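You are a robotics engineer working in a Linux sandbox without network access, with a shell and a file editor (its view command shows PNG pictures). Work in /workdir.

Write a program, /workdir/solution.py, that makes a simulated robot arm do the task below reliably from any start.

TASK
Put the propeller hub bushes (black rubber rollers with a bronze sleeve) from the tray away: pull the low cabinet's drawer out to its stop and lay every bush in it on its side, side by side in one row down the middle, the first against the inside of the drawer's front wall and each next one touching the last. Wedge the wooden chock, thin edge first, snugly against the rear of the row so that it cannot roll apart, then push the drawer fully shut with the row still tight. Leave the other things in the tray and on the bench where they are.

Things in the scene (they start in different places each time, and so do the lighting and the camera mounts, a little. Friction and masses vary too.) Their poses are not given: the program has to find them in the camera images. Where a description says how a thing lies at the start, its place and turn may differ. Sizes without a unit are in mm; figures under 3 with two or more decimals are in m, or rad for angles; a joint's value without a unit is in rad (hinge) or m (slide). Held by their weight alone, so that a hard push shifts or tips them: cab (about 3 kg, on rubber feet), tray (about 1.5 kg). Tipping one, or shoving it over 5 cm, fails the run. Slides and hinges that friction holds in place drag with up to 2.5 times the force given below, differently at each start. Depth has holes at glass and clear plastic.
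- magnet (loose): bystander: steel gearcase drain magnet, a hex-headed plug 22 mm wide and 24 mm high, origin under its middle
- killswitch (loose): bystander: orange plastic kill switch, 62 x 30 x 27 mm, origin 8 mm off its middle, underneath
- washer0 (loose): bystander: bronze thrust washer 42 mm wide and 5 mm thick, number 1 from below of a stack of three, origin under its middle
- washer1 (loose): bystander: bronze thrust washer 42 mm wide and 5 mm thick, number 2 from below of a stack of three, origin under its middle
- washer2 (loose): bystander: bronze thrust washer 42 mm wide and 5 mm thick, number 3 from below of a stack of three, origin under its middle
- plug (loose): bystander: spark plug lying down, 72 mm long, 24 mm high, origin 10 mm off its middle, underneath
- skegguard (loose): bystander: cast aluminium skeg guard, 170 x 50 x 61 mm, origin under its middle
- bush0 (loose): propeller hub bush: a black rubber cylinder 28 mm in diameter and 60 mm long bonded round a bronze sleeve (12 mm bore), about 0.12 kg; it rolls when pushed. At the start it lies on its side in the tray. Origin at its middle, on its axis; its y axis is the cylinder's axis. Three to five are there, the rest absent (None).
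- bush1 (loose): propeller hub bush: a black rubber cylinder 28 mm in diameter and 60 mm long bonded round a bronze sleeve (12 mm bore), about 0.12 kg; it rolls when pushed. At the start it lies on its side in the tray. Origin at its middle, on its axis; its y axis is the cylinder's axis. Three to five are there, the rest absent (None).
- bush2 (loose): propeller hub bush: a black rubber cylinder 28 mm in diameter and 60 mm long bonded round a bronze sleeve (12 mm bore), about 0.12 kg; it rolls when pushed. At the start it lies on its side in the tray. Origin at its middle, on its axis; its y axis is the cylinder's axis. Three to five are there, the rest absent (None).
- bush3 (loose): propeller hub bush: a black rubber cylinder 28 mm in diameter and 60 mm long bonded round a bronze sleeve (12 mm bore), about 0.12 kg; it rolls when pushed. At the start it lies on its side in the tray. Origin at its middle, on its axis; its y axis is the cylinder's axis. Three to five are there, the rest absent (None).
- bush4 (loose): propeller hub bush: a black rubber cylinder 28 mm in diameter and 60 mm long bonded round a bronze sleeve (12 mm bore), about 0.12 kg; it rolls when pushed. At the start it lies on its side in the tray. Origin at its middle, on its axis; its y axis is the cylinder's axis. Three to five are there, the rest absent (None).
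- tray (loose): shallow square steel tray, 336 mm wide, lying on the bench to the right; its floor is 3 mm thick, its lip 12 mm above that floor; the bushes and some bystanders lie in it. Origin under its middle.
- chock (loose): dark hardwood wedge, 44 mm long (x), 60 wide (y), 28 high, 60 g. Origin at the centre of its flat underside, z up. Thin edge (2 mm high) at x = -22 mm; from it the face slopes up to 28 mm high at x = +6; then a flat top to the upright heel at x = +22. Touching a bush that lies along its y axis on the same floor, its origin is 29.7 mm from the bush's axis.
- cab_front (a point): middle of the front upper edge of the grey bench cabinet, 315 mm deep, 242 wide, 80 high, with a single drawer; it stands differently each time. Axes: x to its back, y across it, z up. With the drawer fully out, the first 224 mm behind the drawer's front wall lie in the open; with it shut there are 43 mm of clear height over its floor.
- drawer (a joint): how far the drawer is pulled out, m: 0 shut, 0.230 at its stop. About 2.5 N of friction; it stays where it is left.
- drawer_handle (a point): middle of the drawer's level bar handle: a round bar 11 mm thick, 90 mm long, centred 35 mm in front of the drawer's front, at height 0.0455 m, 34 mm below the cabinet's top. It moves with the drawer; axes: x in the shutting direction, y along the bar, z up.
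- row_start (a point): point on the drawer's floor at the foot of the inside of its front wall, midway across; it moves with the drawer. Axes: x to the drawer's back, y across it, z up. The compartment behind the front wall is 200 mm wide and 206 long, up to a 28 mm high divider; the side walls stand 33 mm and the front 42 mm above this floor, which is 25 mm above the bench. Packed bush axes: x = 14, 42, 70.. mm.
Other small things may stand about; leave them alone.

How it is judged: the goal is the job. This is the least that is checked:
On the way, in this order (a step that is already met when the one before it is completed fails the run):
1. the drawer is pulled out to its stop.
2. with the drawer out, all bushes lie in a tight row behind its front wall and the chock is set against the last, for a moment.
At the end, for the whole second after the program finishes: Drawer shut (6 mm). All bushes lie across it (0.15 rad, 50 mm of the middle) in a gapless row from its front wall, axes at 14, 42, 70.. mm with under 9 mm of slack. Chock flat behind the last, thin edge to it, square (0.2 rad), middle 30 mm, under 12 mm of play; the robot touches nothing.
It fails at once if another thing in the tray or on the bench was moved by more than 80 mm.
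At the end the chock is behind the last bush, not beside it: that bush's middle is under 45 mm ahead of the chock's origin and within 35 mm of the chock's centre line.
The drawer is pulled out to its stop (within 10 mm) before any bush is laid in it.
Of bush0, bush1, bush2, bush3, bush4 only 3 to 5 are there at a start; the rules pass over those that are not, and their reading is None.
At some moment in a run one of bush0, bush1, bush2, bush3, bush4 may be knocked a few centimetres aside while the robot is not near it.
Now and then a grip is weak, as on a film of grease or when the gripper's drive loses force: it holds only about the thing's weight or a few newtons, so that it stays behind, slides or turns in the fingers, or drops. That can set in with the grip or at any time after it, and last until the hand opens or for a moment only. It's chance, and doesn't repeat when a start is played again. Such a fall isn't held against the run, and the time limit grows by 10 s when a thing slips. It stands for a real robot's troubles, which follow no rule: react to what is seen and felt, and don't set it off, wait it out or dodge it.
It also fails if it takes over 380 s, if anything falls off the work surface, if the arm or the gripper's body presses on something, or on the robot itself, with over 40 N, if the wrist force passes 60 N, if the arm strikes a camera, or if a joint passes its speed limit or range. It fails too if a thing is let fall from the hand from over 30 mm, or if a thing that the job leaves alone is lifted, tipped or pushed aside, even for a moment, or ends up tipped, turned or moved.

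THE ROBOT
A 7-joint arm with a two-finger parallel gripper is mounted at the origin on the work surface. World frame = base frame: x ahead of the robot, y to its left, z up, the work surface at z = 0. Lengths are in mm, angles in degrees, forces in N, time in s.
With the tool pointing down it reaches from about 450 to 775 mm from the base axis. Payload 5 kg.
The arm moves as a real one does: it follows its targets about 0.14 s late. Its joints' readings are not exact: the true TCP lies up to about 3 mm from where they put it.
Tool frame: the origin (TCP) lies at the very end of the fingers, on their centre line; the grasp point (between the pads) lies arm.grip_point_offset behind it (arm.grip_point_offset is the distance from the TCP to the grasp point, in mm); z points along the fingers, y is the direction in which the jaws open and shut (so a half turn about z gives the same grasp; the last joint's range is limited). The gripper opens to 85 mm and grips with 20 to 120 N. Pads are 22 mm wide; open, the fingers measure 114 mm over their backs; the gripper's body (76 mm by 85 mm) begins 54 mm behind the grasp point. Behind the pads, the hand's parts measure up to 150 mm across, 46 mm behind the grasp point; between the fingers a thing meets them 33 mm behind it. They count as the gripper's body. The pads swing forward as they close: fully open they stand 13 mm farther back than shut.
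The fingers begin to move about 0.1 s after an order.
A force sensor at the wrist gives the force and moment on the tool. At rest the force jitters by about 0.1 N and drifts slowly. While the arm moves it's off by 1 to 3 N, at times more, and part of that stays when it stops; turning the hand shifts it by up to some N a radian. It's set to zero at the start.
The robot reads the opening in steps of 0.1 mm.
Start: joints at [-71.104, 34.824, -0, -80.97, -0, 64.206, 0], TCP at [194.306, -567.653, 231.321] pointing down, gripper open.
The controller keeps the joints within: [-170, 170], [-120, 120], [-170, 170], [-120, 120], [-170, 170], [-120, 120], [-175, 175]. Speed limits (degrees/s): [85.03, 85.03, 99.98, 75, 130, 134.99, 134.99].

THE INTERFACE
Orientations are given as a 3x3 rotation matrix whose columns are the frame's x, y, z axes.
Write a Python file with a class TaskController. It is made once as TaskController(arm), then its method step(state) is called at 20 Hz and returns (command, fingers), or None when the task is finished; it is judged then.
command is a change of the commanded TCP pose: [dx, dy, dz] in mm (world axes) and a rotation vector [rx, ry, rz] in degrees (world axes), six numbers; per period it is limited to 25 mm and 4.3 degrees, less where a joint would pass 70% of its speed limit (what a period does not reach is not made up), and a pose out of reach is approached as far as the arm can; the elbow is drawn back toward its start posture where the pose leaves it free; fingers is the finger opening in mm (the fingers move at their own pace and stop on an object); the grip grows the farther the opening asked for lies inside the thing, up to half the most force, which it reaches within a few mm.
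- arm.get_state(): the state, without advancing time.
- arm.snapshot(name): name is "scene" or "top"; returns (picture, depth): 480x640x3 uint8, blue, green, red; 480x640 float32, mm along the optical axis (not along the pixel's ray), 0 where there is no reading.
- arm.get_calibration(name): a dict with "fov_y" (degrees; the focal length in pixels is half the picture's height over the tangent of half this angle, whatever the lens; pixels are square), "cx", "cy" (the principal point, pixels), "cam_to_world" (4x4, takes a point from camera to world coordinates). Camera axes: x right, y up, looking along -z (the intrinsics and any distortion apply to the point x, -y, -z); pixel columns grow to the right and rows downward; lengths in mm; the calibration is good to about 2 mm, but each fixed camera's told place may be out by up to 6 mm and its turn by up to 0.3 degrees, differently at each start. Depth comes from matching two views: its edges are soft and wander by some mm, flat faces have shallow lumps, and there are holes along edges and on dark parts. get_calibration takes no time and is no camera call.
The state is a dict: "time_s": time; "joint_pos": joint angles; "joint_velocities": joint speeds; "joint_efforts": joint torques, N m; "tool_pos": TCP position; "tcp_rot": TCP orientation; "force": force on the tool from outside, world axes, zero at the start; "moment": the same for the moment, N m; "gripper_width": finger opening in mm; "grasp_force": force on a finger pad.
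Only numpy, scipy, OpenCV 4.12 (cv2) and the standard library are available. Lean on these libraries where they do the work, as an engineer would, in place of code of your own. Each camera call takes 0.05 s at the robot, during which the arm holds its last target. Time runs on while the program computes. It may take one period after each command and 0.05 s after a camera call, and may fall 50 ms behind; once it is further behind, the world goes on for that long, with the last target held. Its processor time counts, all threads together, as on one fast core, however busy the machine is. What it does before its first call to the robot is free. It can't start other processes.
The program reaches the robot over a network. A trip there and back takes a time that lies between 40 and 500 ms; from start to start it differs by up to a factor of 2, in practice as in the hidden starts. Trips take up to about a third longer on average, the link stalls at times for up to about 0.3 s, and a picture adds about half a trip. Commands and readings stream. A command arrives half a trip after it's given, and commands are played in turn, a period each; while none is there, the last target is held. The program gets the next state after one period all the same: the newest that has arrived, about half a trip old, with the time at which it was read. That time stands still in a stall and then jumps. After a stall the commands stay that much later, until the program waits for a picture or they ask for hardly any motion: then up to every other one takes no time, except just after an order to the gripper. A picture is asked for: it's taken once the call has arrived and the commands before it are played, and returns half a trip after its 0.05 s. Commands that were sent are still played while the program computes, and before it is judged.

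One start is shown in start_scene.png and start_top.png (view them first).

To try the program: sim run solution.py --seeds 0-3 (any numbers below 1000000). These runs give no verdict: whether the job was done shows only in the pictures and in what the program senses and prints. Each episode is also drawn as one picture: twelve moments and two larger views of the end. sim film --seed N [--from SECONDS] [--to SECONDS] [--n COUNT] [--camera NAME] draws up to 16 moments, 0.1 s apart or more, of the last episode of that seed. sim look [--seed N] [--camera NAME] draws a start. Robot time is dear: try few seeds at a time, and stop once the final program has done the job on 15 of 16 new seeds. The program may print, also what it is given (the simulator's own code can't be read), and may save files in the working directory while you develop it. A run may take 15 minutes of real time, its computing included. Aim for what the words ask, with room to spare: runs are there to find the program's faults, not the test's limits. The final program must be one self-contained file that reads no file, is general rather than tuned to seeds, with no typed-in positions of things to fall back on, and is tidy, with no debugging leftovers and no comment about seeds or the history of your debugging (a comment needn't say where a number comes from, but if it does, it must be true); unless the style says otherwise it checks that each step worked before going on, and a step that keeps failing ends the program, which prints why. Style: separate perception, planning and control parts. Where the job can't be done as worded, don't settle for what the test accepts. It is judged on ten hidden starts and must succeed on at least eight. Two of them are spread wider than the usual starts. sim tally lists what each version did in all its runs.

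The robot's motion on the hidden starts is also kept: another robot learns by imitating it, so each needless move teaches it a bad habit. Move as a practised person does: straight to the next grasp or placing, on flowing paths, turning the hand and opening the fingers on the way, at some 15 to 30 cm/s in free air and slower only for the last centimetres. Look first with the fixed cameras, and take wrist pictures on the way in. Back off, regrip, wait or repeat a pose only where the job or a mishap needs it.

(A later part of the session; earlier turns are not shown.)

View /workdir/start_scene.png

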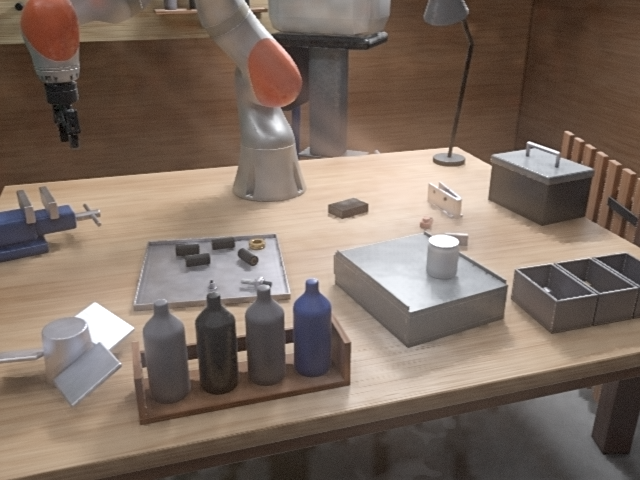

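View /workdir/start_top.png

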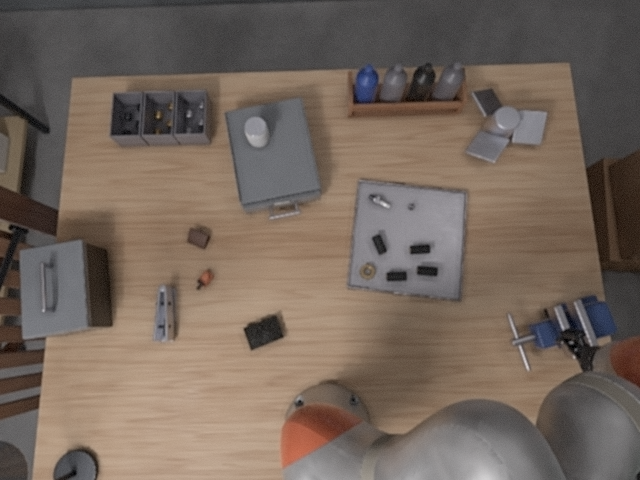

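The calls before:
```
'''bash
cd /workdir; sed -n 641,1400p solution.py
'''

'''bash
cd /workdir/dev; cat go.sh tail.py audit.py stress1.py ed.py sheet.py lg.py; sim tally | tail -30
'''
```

```text


def within_reach(pose, outward=None):
    """The same pose, leaning as far as it takes to bring the wrist within the arm's reach."""
    pose = np.array(pose, float)
    if outward is None:
        outward = pose[..., :2] / np.linalg.norm(pose[..., :2], axis=-1, keepdims=True)
    for _ in range(4):
        span = np.linalg.norm(pose[..., :3] + WRIST_TO_TCP * hand_axis(pose) - SHOULDER, axis=-1, keepdims=True)
        pose[..., 4:] += outward * (span.clip(WRIST_NEAR, WRIST_FAR) - span) / WRIST_TO_TCP
    return pose


def hand_pose(point, yaw, offset=(0, 0, 0), outward=None, lean=0.0):
    """The pose that brings `offset` in the tool's frame to `point`, leaning along `outward`."""
    pose = np.r_[point, yaw, (0, 0) if outward is None else outward * lean]
    for _ in range(3):
        pose = within_reach(pose, outward)
        pose[:3] = point - hand_rotation(pose).apply(offset)
    return pose


def joint_angles(poses):
    """Joints 1, 2, 4, 5, 6 and 7 along a path, with the elbow upright."""
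    wrist = poses[:, :3] + WRIST_TO_TCP * hand_axis(poses) - SHOULDER
    span = np.linalg.norm(wrist, axis=1)
    bend = np.arccos(np.clip((span ** 2 - UPPER_ARM ** 2 - FOREARM ** 2) / (2 * UPPER_ARM * FOREARM), -1, 1))
    swing = np.arctan2(wrist[:, 1], wrist[:, 0])
    tip = np.arccos(wrist[:, 2] / span) - np.arctan2(FOREARM * np.sin(bend), UPPER_ARM + FOREARM * np.cos(bend))
    m = (Rotation.from_euler("ZY", np.c_[swing, tip + bend]).inv() * hand_rotation(poses)).as_matrix()
    return np.unwrap(np.c_[swing, tip, -bend, np.arctan2(m[:, 1, 2], m[:, 0, 2]), np.arccos(m[:, 2, 2].clip(-1, 1)),
                           np.arctan2(-m[:, 2, 1], m[:, 2, 0])], axis=0)


def rounded_path(start, waypoints):
    """Closely spaced poses through the waypoints, and for each the waypoint it heads for."""
    corners = np.array([start] + [w.pose for w in waypoints])
    lengths = np.linalg.norm(np.diff(corners, axis=0) * POSE_SCALE, axis=1) + 1e-9
    pieces, legs, here = [corners[:1]], [0], corners[0]

    def add_curve(a, b, c, first_leg, second_leg):
        size = np.linalg.norm((b - a) * POSE_SCALE) + np.linalg.norm((c - b) * POSE_SCALE)
        if size > 0.01:
            t = np.linspace(0, 1, int(size / 2) + 5)[1:, None]
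            pieces.append((1 - t) ** 2 * a + 2 * t * (1 - t) * b + t ** 2 * c)
            legs.extend(np.where(t[:, 0] <= 0.5, first_leg, second_leg))

    for i, waypoint in enumerate(waypoints):
        corner = entry = leave = corners[i + 1]
        if i + 1 < len(waypoints):
            left = np.linalg.norm((corner - here) * POSE_SCALE)
            ahead = lengths[i + 1] - min(waypoints[i + 1].blend, lengths[i + 1] / 2)
            entry = corner + (corners[i] - corner) * min(waypoint.blend, left) / lengths[i]
            leave = corner + (corners[i + 2] - corner) * min(waypoint.blend, ahead) / lengths[i + 1]
        add_curve(here, (here + entry) / 2, entry, i, i)
        add_curve(entry, corner, leave, i, i + 1)
        here = leave
    return within_reach(np.vstack(pieces)), np.array(legs)


def trajectory(start, waypoints, acceleration):
    """One pose and finger order per period, as fast as speeds, joints and acceleration allow."""
    path, legs = rounded_path(start, waypoints)
    if len(path) < 3:
        return []
    delta = np.diff(path, axis=0)
    step = np.linalg.norm(delta * POSE_SCALE, axis=1) + 1e-9
    least_time = np.max([np.linalg.norm(delta[:, :3], axis=1) / np.array([w.speed for w in waypoints])[legs[1:]],
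                         np.linalg.norm(delta[:, 3:], axis=1) / TURN_SPEED,
                         (abs(np.diff(joint_angles(path), axis=0)) / JOINT_SPEEDS).max(1)], 0)
    cap = step / (least_time + 1e-12)
    curvature = np.linalg.norm(np.diff(delta * POSE_SCALE / step[:, None], axis=0), axis=1) / step[1:].clip(1.0)
    speed = np.r_[0, np.min([cap[1:], cap[:-1], np.sqrt(2 * acceleration / (curvature + 1e-9))], 0), 0]
    gain = 2 * acceleration * np.r_[0, np.cumsum(step)]
    square = np.minimum.accumulate(speed ** 2 - gain) + gain
    speed = np.sqrt((np.minimum.accumulate((square + gain)[::-1])[::-1] - gain).clip(0))

    times = np.r_[0, np.cumsum(2 * step / (speed[1:] + speed[:-1] + 1e-6))]
    ticks = np.linspace(0, times[-1], int(np.ceil(times[-1] / PERIOD)) + 1)[1:]
    index = (np.searchsorted(times, ticks) - 1).clip(0, len(step) - 1)
    elapsed, rate = ticks - times[index], (np.diff(speed) / np.diff(times))[index]
    share = ((speed[index] * elapsed + rate * elapsed ** 2 / 2) / step[index]).clip(0, 1)
    poses = path[index] + share[:, None] * delta[index]
    return [(pose, waypoints[leg].fingers) for pose, leg in zip(poses, legs[index + 1])]


def above(pose, z=CARRY_Z):
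    """The pose drawn back along the hand's axis up to a height."""
    axis = hand_axis(pose)
    return shifted(pose, axis * max(z - pose[2], 0) / axis[2])


def arc(start, goal, fingers=None, slow_for=25.0):
    """Up, across and down to a pose; the fingers get their order on the way across."""
    waypoints = [Waypoint(above(start), UPRIGHT_SPEED, BLEND)] if start[2] < CARRY_Z - 1 else []
    return waypoints + [Waypoint(above(goal), FREE_SPEED, BLEND, fingers),
                        Waypoint(above(goal, goal[2] + slow_for), UPRIGHT_SPEED), Waypoint(goal, NEAR_SPEED)]


def tip_setback(opening):
    """How far behind the TCP the fingertips stand, as they swing back on opening."""
    return 57.3 - np.sqrt(57.5 ** 2 - (opening / 2 - 5.7) ** 2)


def hand_clearance(points, opening, width):
    """Least distance from obstacle tops, given about an upright hand's TCP, to the hand, open or closed."""
    boxes = [(38, 0, 43, 70)]       # half length in x, from and to in |y|, underside
    for gap in (opening, width):
        pad, tip = gap / 2, tip_setback(gap)
        boxes += [(11.5, pad, pad + 11, tip), (14, pad, pad + 14, tip + 14), (14, pad, pad + 22, tip + 32),
                  (20, 0, pad + 33, tip + 41)]
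    half, inner, outer, underside = np.array(boxes).T[..., None]
    x, y, z = abs(points[:, 0]), abs(points[:, 1]), points[:, 2]
    apart = np.array([x - half, np.maximum(inner - y, y - outer), underside - z])
    distance = np.linalg.norm(apart.clip(0), axis=0) + apart.max(0).clip(None, 0)
    return distance.min(initial=np.inf)


def plan_grasp(scene, thing, yaw, width, ahead):
    """A grasp from above, `ahead` of the thing's origin, adapted to keep off its neighbours."""
    height = TIP_HEIGHT - tip_setback(width)
    nominal = Frame(*scene.true_place(thing), yaw).moved(ahead, dz=height)
    obstacles = scene.obstacles(but=thing)
    points = nominal.to_local(obstacles[np.hypot(*(obstacles[:, :2] - nominal.origin[:2]).T) < 95])
    points = points[(abs(points[:, 0]) < 50) & ((abs(points[:, 0]) < 28) | (points[:, 2] > 35))]
    best = None
    raises = (0, 4, 8, 11) if width == BUSH_LEN else (0, 4)
    for dz, dx, slack, dy in product(raises, (0, -2, 4, -4), (8, 6, 4, 3), (0, 1.5, -1.5, 3, -3)):
        penalty = 0.15 * dz + 0.25 * abs(dx)
        if best and min(slack - abs(dy), AMPLE_ROOM) - penalty <= best[0]:
            continue
        room = min(hand_clearance(points - (dx, dy, dz), width + 2 * slack, width), slack - abs(dy), AMPLE_ROOM)
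        if not best or room - penalty > best[0]:
            best = room - penalty, room, width + 2 * slack, (dx, dy, dz)
    _, room, opening, (dx, dy, dz) = best
    offset = np.array([-ahead - dx, 0, dz + height - BUSH_R])
    pose = hand_pose(nominal.to_world([-ahead, dy, BUSH_R - height]), yaw, offset)
    return Grasp(thing, pose, opening, width, offset, room)


def plan_bush_grasp(scene, bush, by_ends=True):
    """By the ends, the bush stands out a little on the side that will lead in the drawer."""
    yaw = scene.row.yaw + wrap(bush.yaw + (0 if by_ends else np.pi / 2) - scene.row.yaw, np.pi)
    width, ahead = (BUSH_LEN, 2.0) if by_ends else (2 * BUSH_R - RUBBER_GIVE, 0.0)
    return plan_grasp(scene, bush, yaw, width, ahead)


def in_the_way(scene, but=None):
    """The loose bushes that lie where the next one has to be laid."""
    slot = scene.slot(scene.laid)

    def blocks(bush):
        x, y, _ = slot.to_local(bush.to_world(BUSH_TOP)).T
        return np.any((x > -BUSH_R) & (x < BUSH_R + 9) & (abs(y) < BUSH_LEN / 2 + 24))

    return [bush for bush in scene.loose if bush is not but and scene.in_drawer(bush.origin) and blocks(bush)]


def plan_bush_move(scene, pose):
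    """The next grasp, and whether that bush can go straight to the row (if not, it is set aside)."""
    def effort(grasp):
        turning = abs(grasp.pose[3] - pose[3]) / TURN_SPEED
        return max(turning, np.linalg.norm(grasp.pose[:2] - pose[:2]) / FREE_SPEED) + 2 * (AMPLE_ROOM - grasp.room)

    strays = [bush for bush in scene.loose if scene.in_drawer(bush.origin)]
    grasps = [plan_bush_grasp(scene, bush) for bush in strays or scene.loose]
    roomy = [grasp for grasp in grasps if grasp.room >= LEAST_ROOM]
    direct = [grasp for grasp in roomy if not in_the_way(scene, but=grasp.thing)]
    if direct:
        return min(direct, key=lambda g: scene.row.to_local(g.thing.origin)[0] if strays else effort(g)), True
    # Nothing can be laid: clear the place in the row first, or else free a bush whose ends are blocked.
    grasps += [plan_bush_grasp(scene, grasp.thing, by_ends=False) for grasp in grasps]
    blocking = in_the_way(scene)
    grasp = max(grasps, key=lambda g: (min(g.room, LEAST_ROOM), g.thing in blocking, g.room))
    if grasp.room < -1:
        raise JobFailed("there is no room for the fingers round any of the remaining bushes")
    return grasp, grasp.width == BUSH_LEN and not in_the_way(scene, but=grasp.thing)


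def plan_parking(scene, grasp, hand_yaw):
    """A clear place in the tray for the held thing, turned so that its ends can be gripped.

    Returns the thing's frame there and the hand's yaw."""
    span = np.arange(-110, 111, 20)
    spots = scene.tray.to_world(grid(span, span, TRAY_FLOOR).reshape(-1, 3))
    spots = spots[abs(np.hypot(*spots[:, :2].T) - 590) < 160]
    tops = scene.obstacles()
    tops = tops[abs(scene.tray.to_local(tops)[:, :2]).max(1) < TRAY_WIDTH / 2]
    spot = spots[np.linalg.norm(spots[:, None, :2] - tops[:, :2], axis=-1).min(1).argmax()]
    places = [(Frame(*spot, grasp.thing.yaw + yaw - grasp.pose[3]), yaw)
              for yaw in azimuth(spot) + np.radians(np.arange(-90, 91, 30))]
    return max(places, key=lambda place: min(hand_clearance(place[0].to_local(tops), 80, BUSH_LEN), AMPLE_ROOM)
               - abs(place[1] - hand_yaw))


def plan_chock_grasp(scene):
    """A grasp over the chock's centre of mass, with the tool's x axis towards its heel.

    In the narrow sector that the last joint cannot turn to, the closing pads square the chock up."""
    bearing = azimuth(scene.chock.origin)
    yaw = bearing + np.clip(wrap(scene.chock.yaw - bearing), -WRIST_TURN, WRIST_TURN)
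    return plan_grasp(scene, scene.chock, yaw, CHOCK_WIDTH, 6.0)


def holding_pose(grasp, place, yaw, outward=None, lean=0.0):
    """The pose in which the held thing rests at a place."""
    return hand_pose(place + BUSH_R * UP, yaw, grasp.offset, outward, lean)


def viewpoints(point, pose):
    """Poses to either side of a point, from which the arm does not hide it; the inner one first."""
    bearing = azimuth(point)
    angles = np.clip(bearing + np.array([-0.65, 0.65]) * (1 if bearing > -0.15 else -1), -1.1, 1.1)
    return [hand_pose(np.array([520 * np.cos(a), 520 * np.sin(a), 170]), a + np.clip(pose[3] - a, -2, 2))
            for a in angles]


# ======================================================================================
# Control
#
# Actions are generators that yield once per period.
# ======================================================================================

CREEP_SPEED = 5.0           # with the link's delay, a faster touch would shove the cabinet
CREEP_LEAD = 2.0            # how far a creeping command may run ahead of the last reading
LIGHT_FORCE, TOUCH_FORCE, BUMP_FORCE = 0.7, 2.3, 9.0
WEAK_GRIP = 14.0            # half the usual force on a pad
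SQUEEZE = 1.1               # the fingers are ordered this far inside a thing
PAD_SWING = 0.7             # the hand rises this much as the pads close, or they press the thing down
HOOK_OPENING, HOOK_GAP, HOOK_DEPTH = 26.0, 13.5, 6.5
FINGER_HALF_WIDTH = 11.0
SENSOR_TO_PADS = 0.185     # m
MAX_MISHAPS = 12


def force_at_pads(state):
    """The sideways part comes from the wrist's moment, which is far steadier than its force."""
    along = state["tcp_rot"][:, 2]
    return np.cross(state["moment"], along) / SENSOR_TO_PADS + along * (state["force"] @ along)


class Hand:
    """Moves the hand and keeps track of what it feels."""

    def __init__(self, state):
        self.state = state
        self.forces = deque([force_at_pads(state)] * 16, maxlen=16)
        self.fresh = True
        self.pose = np.r_[state["tool_pos"], azimuth(state["tcp_rot"][:, 0]), 0, 0]
        self.fingers = state["gripper_width"]
        self.holding = False
        self.slid = False           # the held thing may not be where it should be in the fingers

    def sense(self, state):
        self.fresh = state["time_s"] > self.state["time_s"]
        self.state = state
        if self.fresh:
            self.forces.append(force_at_pads(state))
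        self.slid = self.holding and (self.slid or state["grasp_force"] < WEAK_GRIP)

    def usual_force(self):
        """The force of half a second ago: the sensor's drift and any steady drag."""
        return np.median(list(self.forces)[:-3], 0)

    def lost(self):
        """Whether the fingers have closed up on the place of the thing they held."""
        return self.holding and self.state["gripper_width"] < self.fingers + 0.3 and self.state["grasp_force"] < 1

    def pause(self, seconds):
        for _ in range(round(seconds / PERIOD)):
            yield

    def follow(self, waypoints, acceleration=ACCELERATION, bump=BUMP_FORCE):
        """Play a path.  Returns "done", or stops early with "bumped", "lost" or "slid"."""
        played, slid_before = [self.pose], self.slid
        for pose, fingers in trajectory(self.pose, waypoints, acceleration):
            self.pose = pose
            self.fingers = self.fingers if fingers is None else fingers
            played.append(pose)
            yield
            if self.lost() or self.slid and not slid_before:
                yield from self._brake(played[-1] - played[-2])
                return "lost" if self.lost() else "slid"
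            under_way = np.linalg.norm(self.state["tool_pos"] - played[0][:3]) > 3 and len(played) > 8
            if under_way and np.linalg.norm(self.forces[-1]) > np.linalg.norm(self.usual_force()) + bump:
                yield from self._back_to_contact(played)
                return "bumped"
        return "done"

    def touch(self, direction, distance, free_force=None, give=np.inf):
        """Creep until something resists firmly, and stay there.  Returns whether anything did.
< truncated lines 292-340 >
...ayed):
        """Retrace the path to just before the point at which the force was felt."""
        recent = np.array(played[-20:])
        felt = np.linalg.norm(recent[:, :3] - self.state["tool_pos"], axis=1).argmin()
        goal = recent[max(felt - 1, 0)]
        periods = int(np.linalg.norm((goal - self.pose) * POSE_SCALE) / 8) + 1
        for pose in np.linspace(self.pose, goal, periods + 1)[1:]:
            self.pose = pose
            yield
        yield from self.pause(0.8)


class Job:
    """The steps of the task, each checked before the next, and the ways out of mishaps."""

    def __init__(self, scene, hand):
        self.scene, self.hand = scene, hand
        self.chocked = False
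        self.mishaps = 0

    def run(self):
        scene = self.scene
        while scene.row is None:
            yield from self.open_drawer()
        while not self.chocked:
            if scene.laid == scene.count:
                yield from self.set_chock()
            elif scene.in_drawer(scene.chock.origin):
                yield from self.take_chock_out()
            else:
                yield from self.put_bush_away()
        yield from self.shut_drawer()
        print(f"Done: {scene.count} bushes laid and chocked, drawer shut.")

    def mishap(self, what):
        print(f"{self.hand.state['time_s']:.1f} s: {what}")
        self.mishaps += 1
        if self.mishaps > MAX_MISHAPS:
            raise JobFailed(f"too many mishaps, the last: {what}")

    # ---- the drawer ----

    def open_drawer(self):
        """Hook the bar loosely, so that it can slide in the fingers, and pull until the stop is felt."""
        scene, hand = self.scene, self.hand
        cabinet, inward = scene.cabinet, scene.cabinet.axes[:, 0]

        def at_bar(out, lean=0.0):
            bar = cabinet.to_world([-BAR_TO_CABINET - out, 0, BAR_Z])
            return hand_pose(bar, cabinet.yaw - np.pi / 2, (0, 0, -HOOK_DEPTH), inward[:2], lean)

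        start = scene.drawer_out if scene.drawer_out > 5 else 0.0
        leans = (-0.14, -0.1, -0.05, 0, 0, 0, 0)    # at first away from the cabinet, to clear its top
        poses = [at_bar(*stage) for stage in zip(np.linspace(start, max(TRAVEL - 4, start), 7), leans)]
        result = yield from hand.follow(arc(hand.pose, poses[0], HOOK_OPENING))
        if result == "done":
            hand.fingers = HOOK_GAP
            yield from hand.pause(0.15)
            result = yield from hand.follow([Waypoint(pose, 170.0, 15.0) for pose in poses[1:]], 350.0, bump=14.0)
        if result == "done" and (yield from hand.touch(-inward, 11.0)):
            axis = hand_axis(hand.pose)
            slack = (hand.state["gripper_width"] / 2 - BAR_R) / axis[2]
            bar = cabinet.to_local(hand.pose[:3] + HOOK_DEPTH * axis)[0] + slack
            if abs(bar + BAR_TO_CABINET + TRAVEL) < 8:
                scene.row = cabinet.moved(bar + BAR_TO_ROW, dz=DRAWER_FLOOR)
                hand.pose = shifted(hand.pose, inward * slack)
                yield
                scene.look()
                return
        self.mishap("the drawer's stop was not felt")
        yield from self.withdraw(viewpoints(cabinet.origin, hand.pose)[0])
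        scene.look_at_cabinet()

    def shut_drawer(self):
        """Push on the bar with the side of the fingers, braking gently so that the row stays tight."""
        row, hand = self.scene.row, self.hand
        inward = row.axes[:, 0]

        def at_bar(pushed):
            bar = row.to_world([pushed - BAR_TO_ROW, 0, BAR_Z - DRAWER_FLOOR])
            return hand_pose(bar, row.yaw, (FINGER_HALF_WIDTH + BAR_R, 0, -10), inward[:2])

        if (yield from hand.follow(arc(hand.pose, at_bar(-9), 12.0))) != "done":
            raise JobFailed("the hand met something on its way to the handle")
        push = [Waypoint(at_bar(3), 25.0)] + [Waypoint(at_bar(x), 100.0, 10.0) for x in np.linspace(3, TRAVEL - 4, 7)[1:]]
        felt = (yield from hand.follow(push, 130.0, bump=14.0)) == "bumped" or (yield from hand.touch(inward, 12.0))
        pushed = TRAVEL + (hand.pose[:3] - at_bar(TRAVEL)[:3]) @ inward
        away = shifted(hand.pose, -20 * inward)
        yield from hand.follow([Waypoint(away, NEAR_SPEED, 15.0), Waypoint(above(away), UPRIGHT_SPEED)], bump=np.inf)
        if not felt or pushed < TRAVEL - 5:
            raise JobFailed(f"the drawer was not felt to shut, after a push of {pushed:.0f} mm")

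    # ---- taking and leaving things ----

    def take(self, grasp):
        """Grip a thing, looking at the drawer while the fingers close.  Returns whether it is held.

        Where there is little room, the fingers feel their way down past the neighbours."""
        hand = self.hand
        tight = grasp.room < TIGHT_ROOM
        hover = above(grasp.pose, grasp.thing.z + 34 - tip_setback(grasp.opening)) if tight else grasp.pose
        if (yield from hand.follow(arc(hand.pose, hover, grasp.opening))) != "done":
            return False
        blocked = tight and (yield from hand.touch(-hand_axis(hover), np.linalg.norm((hover - grasp.pose)[:3])))
        if blocked:
            hand.pose = shifted(hand.pose, 3 * UP)
        yield from hand.close_on(grasp.width)
        self.scene.look()
        held = yield from hand.grips()
        hand.slid = held and blocked
        return held

    def release(self, opening):
        """Let go, looking at the rest of the bench while the fingers open."""
        yield from self.hand.open_to(opening)
        self.scene.look()

    def lower(self, pose, then=(0, 0, 0), slid_shift=(0, 0, 0)):
        """Carry the held thing down to a pose and, without a halt, on by the short level shift `then`.

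        Once the grip has been weak, the thing may hang lower or to one side: it is then brought down
        `slid_shift` away, feeling for the floor.  Returns "done", "bumped" or "lost"."""
        hand = self.hand
        pose = shifted(pose, PAD_SWING * UP)
        result = "slid"
        if not hand.slid:
            path = arc(hand.pose, pose, slow_for=30.0)[:-1] + [Waypoint(above(pose, pose[2] + 8), NEAR_SPEED)]
            result = yield from hand.follow(path + [Waypoint(pose, 40.0, 2.0), Waypoint(shifted(pose, then), 30.0)])
        if result == "slid":
            hover = shifted(pose, slid_shift + 18 * UP)
            nearby = np.linalg.norm((hand.pose - hover)[:2]) < 25
            result = yield from hand.follow([Waypoint(hover, NEAR_SPEED)] if nearby else arc(hand.pose, hover))
            if result == "done":
                yield from hand.touch(-UP, 21.0)
                hand.pose = shifted(hand.pose, 0.6 * UP)
                yield from hand.pause(0.4)
        if hand.lost():
            return "lost"
        return "done" if result == "bumped" and np.linalg.norm(hand.pose[:3] - pose[:3]) < 10 else result

    def park(self, grasp):
        """Put the held thing down in the tray.  Returns where it lies, or None if that is in doubt."""
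        hand = self.hand
        place, yaw = plan_parking(self.scene, grasp, hand.pose[3])
        result = yield from self.lower(holding_pose(grasp, place.origin + UP, yaw))
        if result == "bumped":
            raise JobFailed("there is no way to put down what the hand holds")
        return place if result == "done" and not hand.slid else None

    def withdraw(self, pose):
        path = [Waypoint(above(self.hand.pose), UPRIGHT_SPEED, BLEND), Waypoint(pose)]
        yield from self.hand.follow(path, bump=np.inf)

    def find_again(self, opening):
        """Open the hand and move the arm aside until every bush and the chock are accounted for."""
        scene, hand = self.scene, self.hand
        yield from hand.open_to(opening)
        yield from hand.pause(0.2)
        for pose in viewpoints(hand.pose[:3], hand.pose):
            yield from self.withdraw(pose)
            scene.look()
            scene.follow_cabinet()
            scene.chock = scene.chock or scene.find_chock()
            if scene.chock and scene.laid + len(scene.loose) == scene.count:
                return
        if not scene.chock:
            raise JobFailed("the chock is nowhere to be seen standing upright")
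        if scene.laid < scene.count and not scene.loose:
            raise JobFailed("a bush is nowhere to be seen lying within reach")

    # ---- the bushes ----

    def put_bush_away(self):
        scene, hand = self.scene, self.hand
        if scene.laid + len(scene.loose) < scene.count:
            self.mishap("a bush is missing")
            yield from self.find_again(hand.fingers)
            if not scene.loose:
                return
        grasp, direct = plan_bush_move(scene, hand.pose)
        scene.loose.remove(grasp.thing)
        if not (yield from self.take(grasp)):
            self.mishap("missed a bush")
            yield from self.find_again(grasp.opening)
        elif not direct:
            self.mishap("a bush has to be set aside first")
            place = yield from self.park(grasp)
            scene.loose += [place] if place else []
            yield from self.release(grasp.opening) if place else self.find_again(grasp.opening)
        elif in_the_way(scene) or scene.laid + len(scene.loose) + 1 < scene.count:
            self.mishap("the row has been disturbed")
            scene.loose.append(grasp.thing)
            yield from self.release(grasp.opening)
        else:
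            error = grasp.thing.swung(scene.align()).origin - grasp.thing.origin
            error = hand_rotation(grasp.pose).inv().apply(error)[0]
            yield from self.lay_bush(grasp._replace(offset=grasp.offset + (error, 0, 0)))

    def lay_bush(self, grasp):
        """Lower a bush just behind its place and move it up to the wall or the row until it touches."""
        scene, hand = self.scene, self.hand
        slot, inward = scene.slot(scene.laid), scene.row.axes[:, 0]
        doubt = 5.0 if scene.aligned else 6.5       # how far its place in the fingers may be out
        lean = 0.1 if scene.laid == 0 else 0.0      # keeps the knuckles off the front wall
        pose = holding_pose(grasp, slot.to_world([doubt + 5, 0, 1.0]), slot.yaw, inward[:2], lean)
        result = yield from self.lower(pose, -5 * inward, 4 * inward)
        if result == "bumped":
            self.mishap("a bush met something on its way")
            yield from self.park(grasp)
            return (yield from self.find_again(grasp.opening))
        if result == "done":
            left = (hand.pose - pose)[:3] @ inward + doubt + 5
            felt = yield from hand.touch(-inward, left + 8, give=4.0)
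        if result == "lost" or hand.lost():
            self.mishap("a bush slipped from the fingers")
            return (yield from self.find_again(grasp.opening))
        if not felt:
            self.mishap("a bush was not felt to touch firmly; the next picture of the row decides")
        scene.laid += 1
        yield from hand.pause(0.15)     # let the pressure off first, or the bush springs back
        yield from self.release(BUSH_LEN + 16)

    # ---- the chock ----

    def take_chock(self):
        """Returns the grasp, or None after a miss."""
        scene = self.scene
        grasp = plan_chock_grasp(scene)
        if grasp.room < 0:
            raise JobFailed("there is no room for the fingers round the chock")
        held = yield from self.take(grasp)
        scene.chock = None
        if held:
            return grasp
        self.mishap("missed the chock")
        yield from self.find_again(grasp.opening)

    def take_chock_out(self):
        self.mishap("the chock is in the way of the row")
        grasp = yield from self.take_chock()
        if grasp:
            yield from self.park(grasp)
            yield from self.find_again(grasp.opening)

    def set_chock(self):
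        """Stand the chock on the floor behind the row and slide it in until the row resists."""
        scene, hand = self.scene, self.hand
        grasp = yield from self.take_chock()
        if not grasp:
            return
        if scene.laid < scene.count:
            self.mishap("the row has been disturbed")
            scene.chock = grasp.thing
            return (yield from self.release(grasp.opening))

        inward, run_in = scene.row.axes[:, 0], 15.0
        standing = holding_pose(grasp, scene.seat().to_world([run_in, 0, 0]), scene.row.yaw)
        result = yield from self.lower(shifted(standing, 2.5 * UP), slid_shift=4 * inward)
        if result == "bumped":
            self.mishap("the chock met something on its way")
            yield from self.park(grasp)
            return (yield from self.find_again(grasp.opening))
        free_force, doubt = hand.usual_force(), 11.0 if hand.slid else 6.5
        if result == "done" and (yield from self.stand_chock(grasp, standing)):
            gliding = shifted(hand.pose, 0.4 * UP)
            left = (gliding - standing)[:3] @ inward + run_in
            path = [Waypoint(gliding, 30.0), Waypoint(shifted(gliding, (doubt - left) * inward), 30.0)]
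            result = yield from hand.follow(path)
            if result == "done" and (yield from hand.touch(-inward, doubt + 9, free_force, give=6.0)):
                self.chocked = True
                yield from hand.open_to(CHOCK_WIDTH + 14)
                return (yield from hand.pause(0.2))
        self.mishap("the chock slipped from the fingers" if hand.lost() else "the chock was not felt to seat")
        yield from self.find_again(grasp.opening)
        self.chocked = scene.chock_is_seated()

    def stand_chock(self, grasp, standing):
        """Feel for the floor.  If the chock has shifted in the fingers, let it settle and grip it anew."""
        hand = self.hand
        felt = not hand.slid and (yield from hand.touch(-UP, hand.pose[2] - standing[2] + 3.5))
        if hand.lost():
            return False
        if felt and not hand.slid and hand.pose[2] < standing[2] + 5:
            return True
        self.mishap("the chock has shifted in the fingers")
        yield from hand.open_to(grasp.opening)
        yield from hand.await_fingers()
        yield from hand.follow([Waypoint(shifted(hand.pose, (standing[2] - hand.pose[2]) * UP), 30.0)], bump=np.inf)
        yield from hand.close_on(grasp.width)
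        return (yield from hand.grips())


class TaskController:
    def __init__(self, arm):
        self.arm = arm
        self.hand = Hand(arm.get_state())
        self.actions = self._run()

    def _run(self):
        try:
            yield from Job(Scene(self.arm), self.hand).run()
        except JobFailed as reason:
            print(f"Stopped: {reason}.")

    def step(self, state):
        hand = self.hand
        hand.sense(state)
        before = hand.pose
        try:
            next(self.actions)
        except StopIteration:
            return None
        turn = (hand_rotation(hand.pose) * hand_rotation(before).inv()).as_rotvec(degrees=True)
        return np.r_[hand.pose[:3] - before[:3], turn], hand.fingers
```

```text
cd /workdir; cat solution.py dev/tail.py $2 > dev/run.py; sim run dev/run.py --seeds $1


import pickle, time as _t
_LOG=[];_SH=[];_EV=[]
class _Arm:
    def __init__(s,a): s.a=a
    def get_state(s): return s.a.get_state()
    def get_calibration(s,n): return s.a.get_calibration(n)
    def snapshot(s,n):
        r=s.a.snapshot(n);_SH.append((len(_LOG),n,(r[0],(r[1]*10).astype('u2'))));return r
_touch=Hand.touch
def _t2(s,d,dist,*a,**k):
    p0=s.pose.copy();t0=s.state['time_s'];n=len(_LOG)
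    r=yield from _touch(s,d,dist,*a,**k)
    print(' %.0fs %s %s%.1f'%(t0,'down' if d[2] else 'out' if d[0]<0 else 'in','' if r else 'MISS ',(s.pose-p0)[:3]@d),end=';')
    _EV.append((n,len(_LOG),d));return r
Hand.touch=_t2
_al=Scene.align
def _a2(s):
    r=_al(s)
    if r: print(' align %.2f deg'%np.degrees(r),end=';')
    return r
Scene.align=_a2
_up=Scene._update
_SC=[]
def _u2(s):
    old=s.loose;_up(s);_SC[:]=[s]
    mv=[round(min(b.distance(o) for o in old),1) for b in s.loose if old]
    if any(m>3 for m in mv) or len(old)!=len(s.loose): print(' look%d laid'%(len(_SH)-1),s.laid,'loose',len(old),'->',len(s.loose),[float(m) for m in mv],[(s.row.to_local(b.origin)[:2].round().tolist(),round(np.degrees(wrap(b.yaw-s.row.yaw,np.pi)))) for b in s.loose if s.in_drawer(b.origin)])
Scene._update=_u2
_pg=plan_bush_move
def plan_bush_move(sc,p):
    g,d=_pg(sc,p)
    if g.room<6 or not d or g.offset[2]>-12: print('\n grasp',np.round(g.pose[:3]),'room %.1f'%g.room,g.opening,g.offset.round(),d)
    return g,d
_TC=TaskController
class TaskController(_TC):
    def __init__(s,arm):
        s.raw=arm;super().__init__(_Arm(arm));s.name='/workdir/data/r_%d'%(_t.time_ns()//1000000%10**9);s.nl=s.ns=0
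        print(s.name[-6:],end=';');s.f=open(s.name+'.log','wb');pickle.dump(dict(cal=arm.get_calibration('top')),s.f);s.inf=False
    def step(s,st):
        try: r=super().step(st)
        except Exception:
            import traceback;print(traceback.format_exc());r=None
        _LOG.append((s.hand.pose.copy(),s.hand.fingers,st));pickle.dump(_LOG[-1],s.f);s.f.flush()
        sc=_SC[0] if _SC else None
        if sc and not s.inf:
            s.inf=True;pickle.dump(dict(row=(sc.row.x,sc.row.y,sc.row.z,sc.row.yaw)),s.f)
            print(' n',sc.count,'cab %.0f %.0f'%(sc.cabinet.x,sc.cabinet.y),'dx %.1f'%(sc.cabinet.to_local(sc.row.origin)[0]+BAR_TO_CABINET+TRAVEL-BAR_TO_ROW),end=';')
        if r is None:
            s.arm.snapshot('top');s.arm.snapshot('scene')
            print(' peaks',[int(max(-(force_at_pads(_LOG[i][2])@d) for i in range(a,min(b+10,len(_LOG))))) for a,b,d in _EV])
        while s.ns<len(_SH):
            pickle.dump(_SH[s.ns],open(s.name+'.%03d'%s.ns,'wb'));s.ns+=1
        return r

_lb=Job.lay_bush
def _lb2(s,g):
    k=s.scene.laid;al=s.scene.aligned;r=yield from _lb(s,g)
    if s.scene.laid==k+1:
        c=s.hand.pose[:3]+hand_rotation(s.hand.pose).apply(g.offset)
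        e=s.scene.slot(k).to_local(c)[0]
        open('/workdir/data/err.txt','a').write('%.0f %d %d %.1f %.0f %.0f %.2f\n'%(s.scene.cabinet.x,k,al or s.scene.aligned,np.degrees(g.pose[3]),g.thing.x,g.thing.y,e))
        print('(e%.1f)'%e,end='')
    return r
Job.lay_bush=_lb2
_lc=Scene._locate_cabinet
def _lc2(s,v): _lc(s,v);print(' bar %.1f'%-s.drawer_out,end=';')
Scene._locate_cabinet=_lc2

_sd=Job.shut_drawer
def _sd2(s):
    yield from _sd(s)
    sc,h=s.scene,s.hand;t=h.state['time_s'];c0=sc.cabinet
    yield from s.withdraw(viewpoints(sc.cabinet.origin,h.pose)[0]);yield from h.pause(.3)
    sc.look_at_cabinet();print(' T=%.0f cabmove'%t,c0.to_local(sc.cabinet.origin)[:2].round(1),'%.1f'%np.degrees(sc.cabinet.yaw-c0.yaw),end=';')
    row=sc.row;inward=row.axes[:,0]
    at=lambda o,l=0:hand_pose(row.to_world([TRAVEL-o-BAR_TO_ROW,0,BAR_Z-25]),row.yaw-np.pi/2,(0,0,-HOOK_DEPTH),inward[:2],l)
    ps=[at(*x) for x in zip(np.linspace(0,TRAVEL-1,7),(-.14,-.1,-.05,0,0,0,0))]
    yield from h.follow(arc(h.pose,ps[0],HOOK_OPENING));h.fingers=HOOK_GAP;yield from h.pause(.4)
    yield from h.follow([Waypoint(p,90.,15.) for p in ps[1:]],60.,bump=30);yield from h.pause(.3)
    yield from s.withdraw(viewpoints(sc.cabinet.origin,h.pose)[0]);yield from h.pause(.3)
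    sc.chock=None;sc.look();c=sc.find_chock()
    print(' AUDIT laid',sc.laid,'chock',c and (sc.seat().to_local(c.origin)[:2].round(1),round(np.degrees(wrap(c.yaw-row.yaw)),1)))
    v=sc.view;im=v.sample(_SH[-1][2][0],row.to_world(grid(np.arange(230,-70,-.6),np.arange(125,-125,-.6),14)))
    for x in [28*i for i in range(sc.count+1)]+[28*sc.count+37.7]:
        for u in(130,280):cv2.line(im,(u,int((230-x)/.6)),(u+10,int((230-x)/.6)),(0,0,255))
    cv2.imwrite('/workdir/data/audit_%d_%.0f.png'%(_t.time(),c0.x),im)
Job.shut_drawer=_sd2
MAX_MISHAPS=6

WRIST_NEAR=447.
_pc=plan_chock_grasp
def plan_chock_grasp(sc):
    g=_pc(sc);g.pose[3]+=np.radians(7);return g
_pb=Job.put_bush_away
def _pb2(s):
    if not hasattr(s,'did'):
        s.did=1;sc=s.scene;globals()['WRIST_NEAR']=417.
        g,_=plan_bush_move(sc,s.hand.pose);sc.loose.remove(g.thing)
        yield from s.take(g)
        cs=[sc.tray.moved(a*148,b*131.5,3) for a in(1,-1) for b in(1,-1)]+[sc.tray.moved(a*131.5,b*148,3,np.pi/2) for a in(1,-1) for b in(1,-1)]
        c=min(cs,key=lambda c:c.distance(sc.slot(0))+300*abs(np.sin(c.yaw-sc.row.yaw)))
        yaw=sc.row.yaw+wrap(c.yaw-sc.row.yaw,np.pi)
        yield from s.hand.follow(arc(s.hand.pose,holding_pose(g,c.origin+14*UP,yaw)))
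        yield from s.hand.pause(.4)
        yield from s.find_again(66)
    yield from _pb(s)
Job.put_bush_away=_pb2
_sd0=Job.shut_drawer
def _sd3(s):
    globals()['WRIST_NEAR']=447.
    yield from _sd0(s)
Job.shut_drawer=_sd3
import re
P='/workdir/solution.py'
s=open(P).read()
def rep(a,b):
    global s
    assert s.count(a)==1,(s.count(a),a)
    s=s.replace(a,b)
def between(a,b,new):
    global s
    assert s.count(a)==1,(s.count(a),a)
    i=s.index(a);j=s.index(b,i)
    s=s[:i]+new+s[j:]
def save(): open(P,'w').write(s)
import glob,cv2,numpy as np,sys
F=sorted(glob.glob('/workdir/data/audit_*.png'))[-int(sys.argv[1]):];ims=[]
for f in F:
    im=cv2.imread(f);cv2.putText(im,f[-7:-4],(5,25),0,.8,(0,255,0),2);ims.append(im)
while len(ims)%4:ims.append(ims[0]*0)
cv2.imwrite('/workdir/pics/a.png',np.vstack([np.hstack(ims[i:i+4]) for i in range(0,len(ims),4)]))

import sys,pickle,glob;sys.path.insert(0,'/workdir')
from solution import *
np.set_printoptions(suppress=True,linewidth=200)
def get(k):
    n=sorted(glob.glob('/workdir/data/r_*%s.log'%k))[-1];f=open(n,'rb');d=dict(log=[])
    while 1:
        try:x=pickle.load(f)
        except Exception:break
        d.update(x) if isinstance(x,dict) else d['log'].append(x)
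    d['shots']=[x for x in (pickle.load(open(p,'rb')) for p in sorted(glob.glob(n[:-3]+'[0-9]*'))) if x[1]=='top']
    return d
if __name__=='__main__':
  d=get(sys.argv[1]);row=Frame(*d['row'])
  for p,f,st in d['log'][::int(sys.argv[4]) if len(sys.argv)>4 else 1]:
    if float(sys.argv[2])<=st['time_s']<=float(sys.argv[3]):
        print('%.2f'%st['time_s'],row.to_local(p[:3]).round(1),np.degrees(p[3:]).round(0),row.to_local(st['tool_pos']).round(1),'F',(st['force']@row.axes).round(1),'%.1f %.1f g%.1f'%(f,st['gripper_width'],st['grasp_force']))
version 1, dev/dump.py: 12 runs, on seeds 0-11; peak wrist force 0 N, highest fall 0 mm, largest shift of a thing to be left alone 0 mm
version 2, dev/run1.py: 1 runs, on seeds 5; peak wrist force 26 N, highest fall 0 mm, largest shift of a thing to be left alone 9 mm
version 3, dev/run.py: 2 runs, on seeds 0-1; peak wrist force 28 N, highest fall 0 mm, largest shift of a thing to be left alone 5 mm
version 4, dev/run.py: 1 runs, on seeds 0; peak wrist force 22 N, highest fall 0 mm, largest shift of a thing to be left alone 0 mm
version 5, dev/run.py: 2 runs, on seeds 0-1; peak wrist force 29 N, highest fall 1 mm, largest shift of a thing to be left alone 1 mm
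version 6, dev/run.py: 4 runs, on seeds 0-3; peak wrist force 67 N, highest fall 1 mm, largest shift of a thing to be left alone 6 mm
version 7, dev/run.py: 1 runs, on seeds 3; peak wrist force 30 N, highest fall 3 mm, largest shift of a thing to be left alone 1 mm
version 8, dev/run.py: 4 runs, on seeds 4-7; peak wrist force 20 N, highest fall 0 mm, largest shift of a thing to be left alone 0 mm
version 9, dev/run.py: 4 runs, on seeds 6,8-10; peak wrist force 25 N, highest fall 0 mm, largest shift of a thing to be left alone 0 mm
version 10, dev/run.py: 1 runs, on seeds 3; peak wrist force 27 N, highest fall 4 mm, largest shift of a thing to be left alone 4 mm
The program as it stands hasn't run.
```

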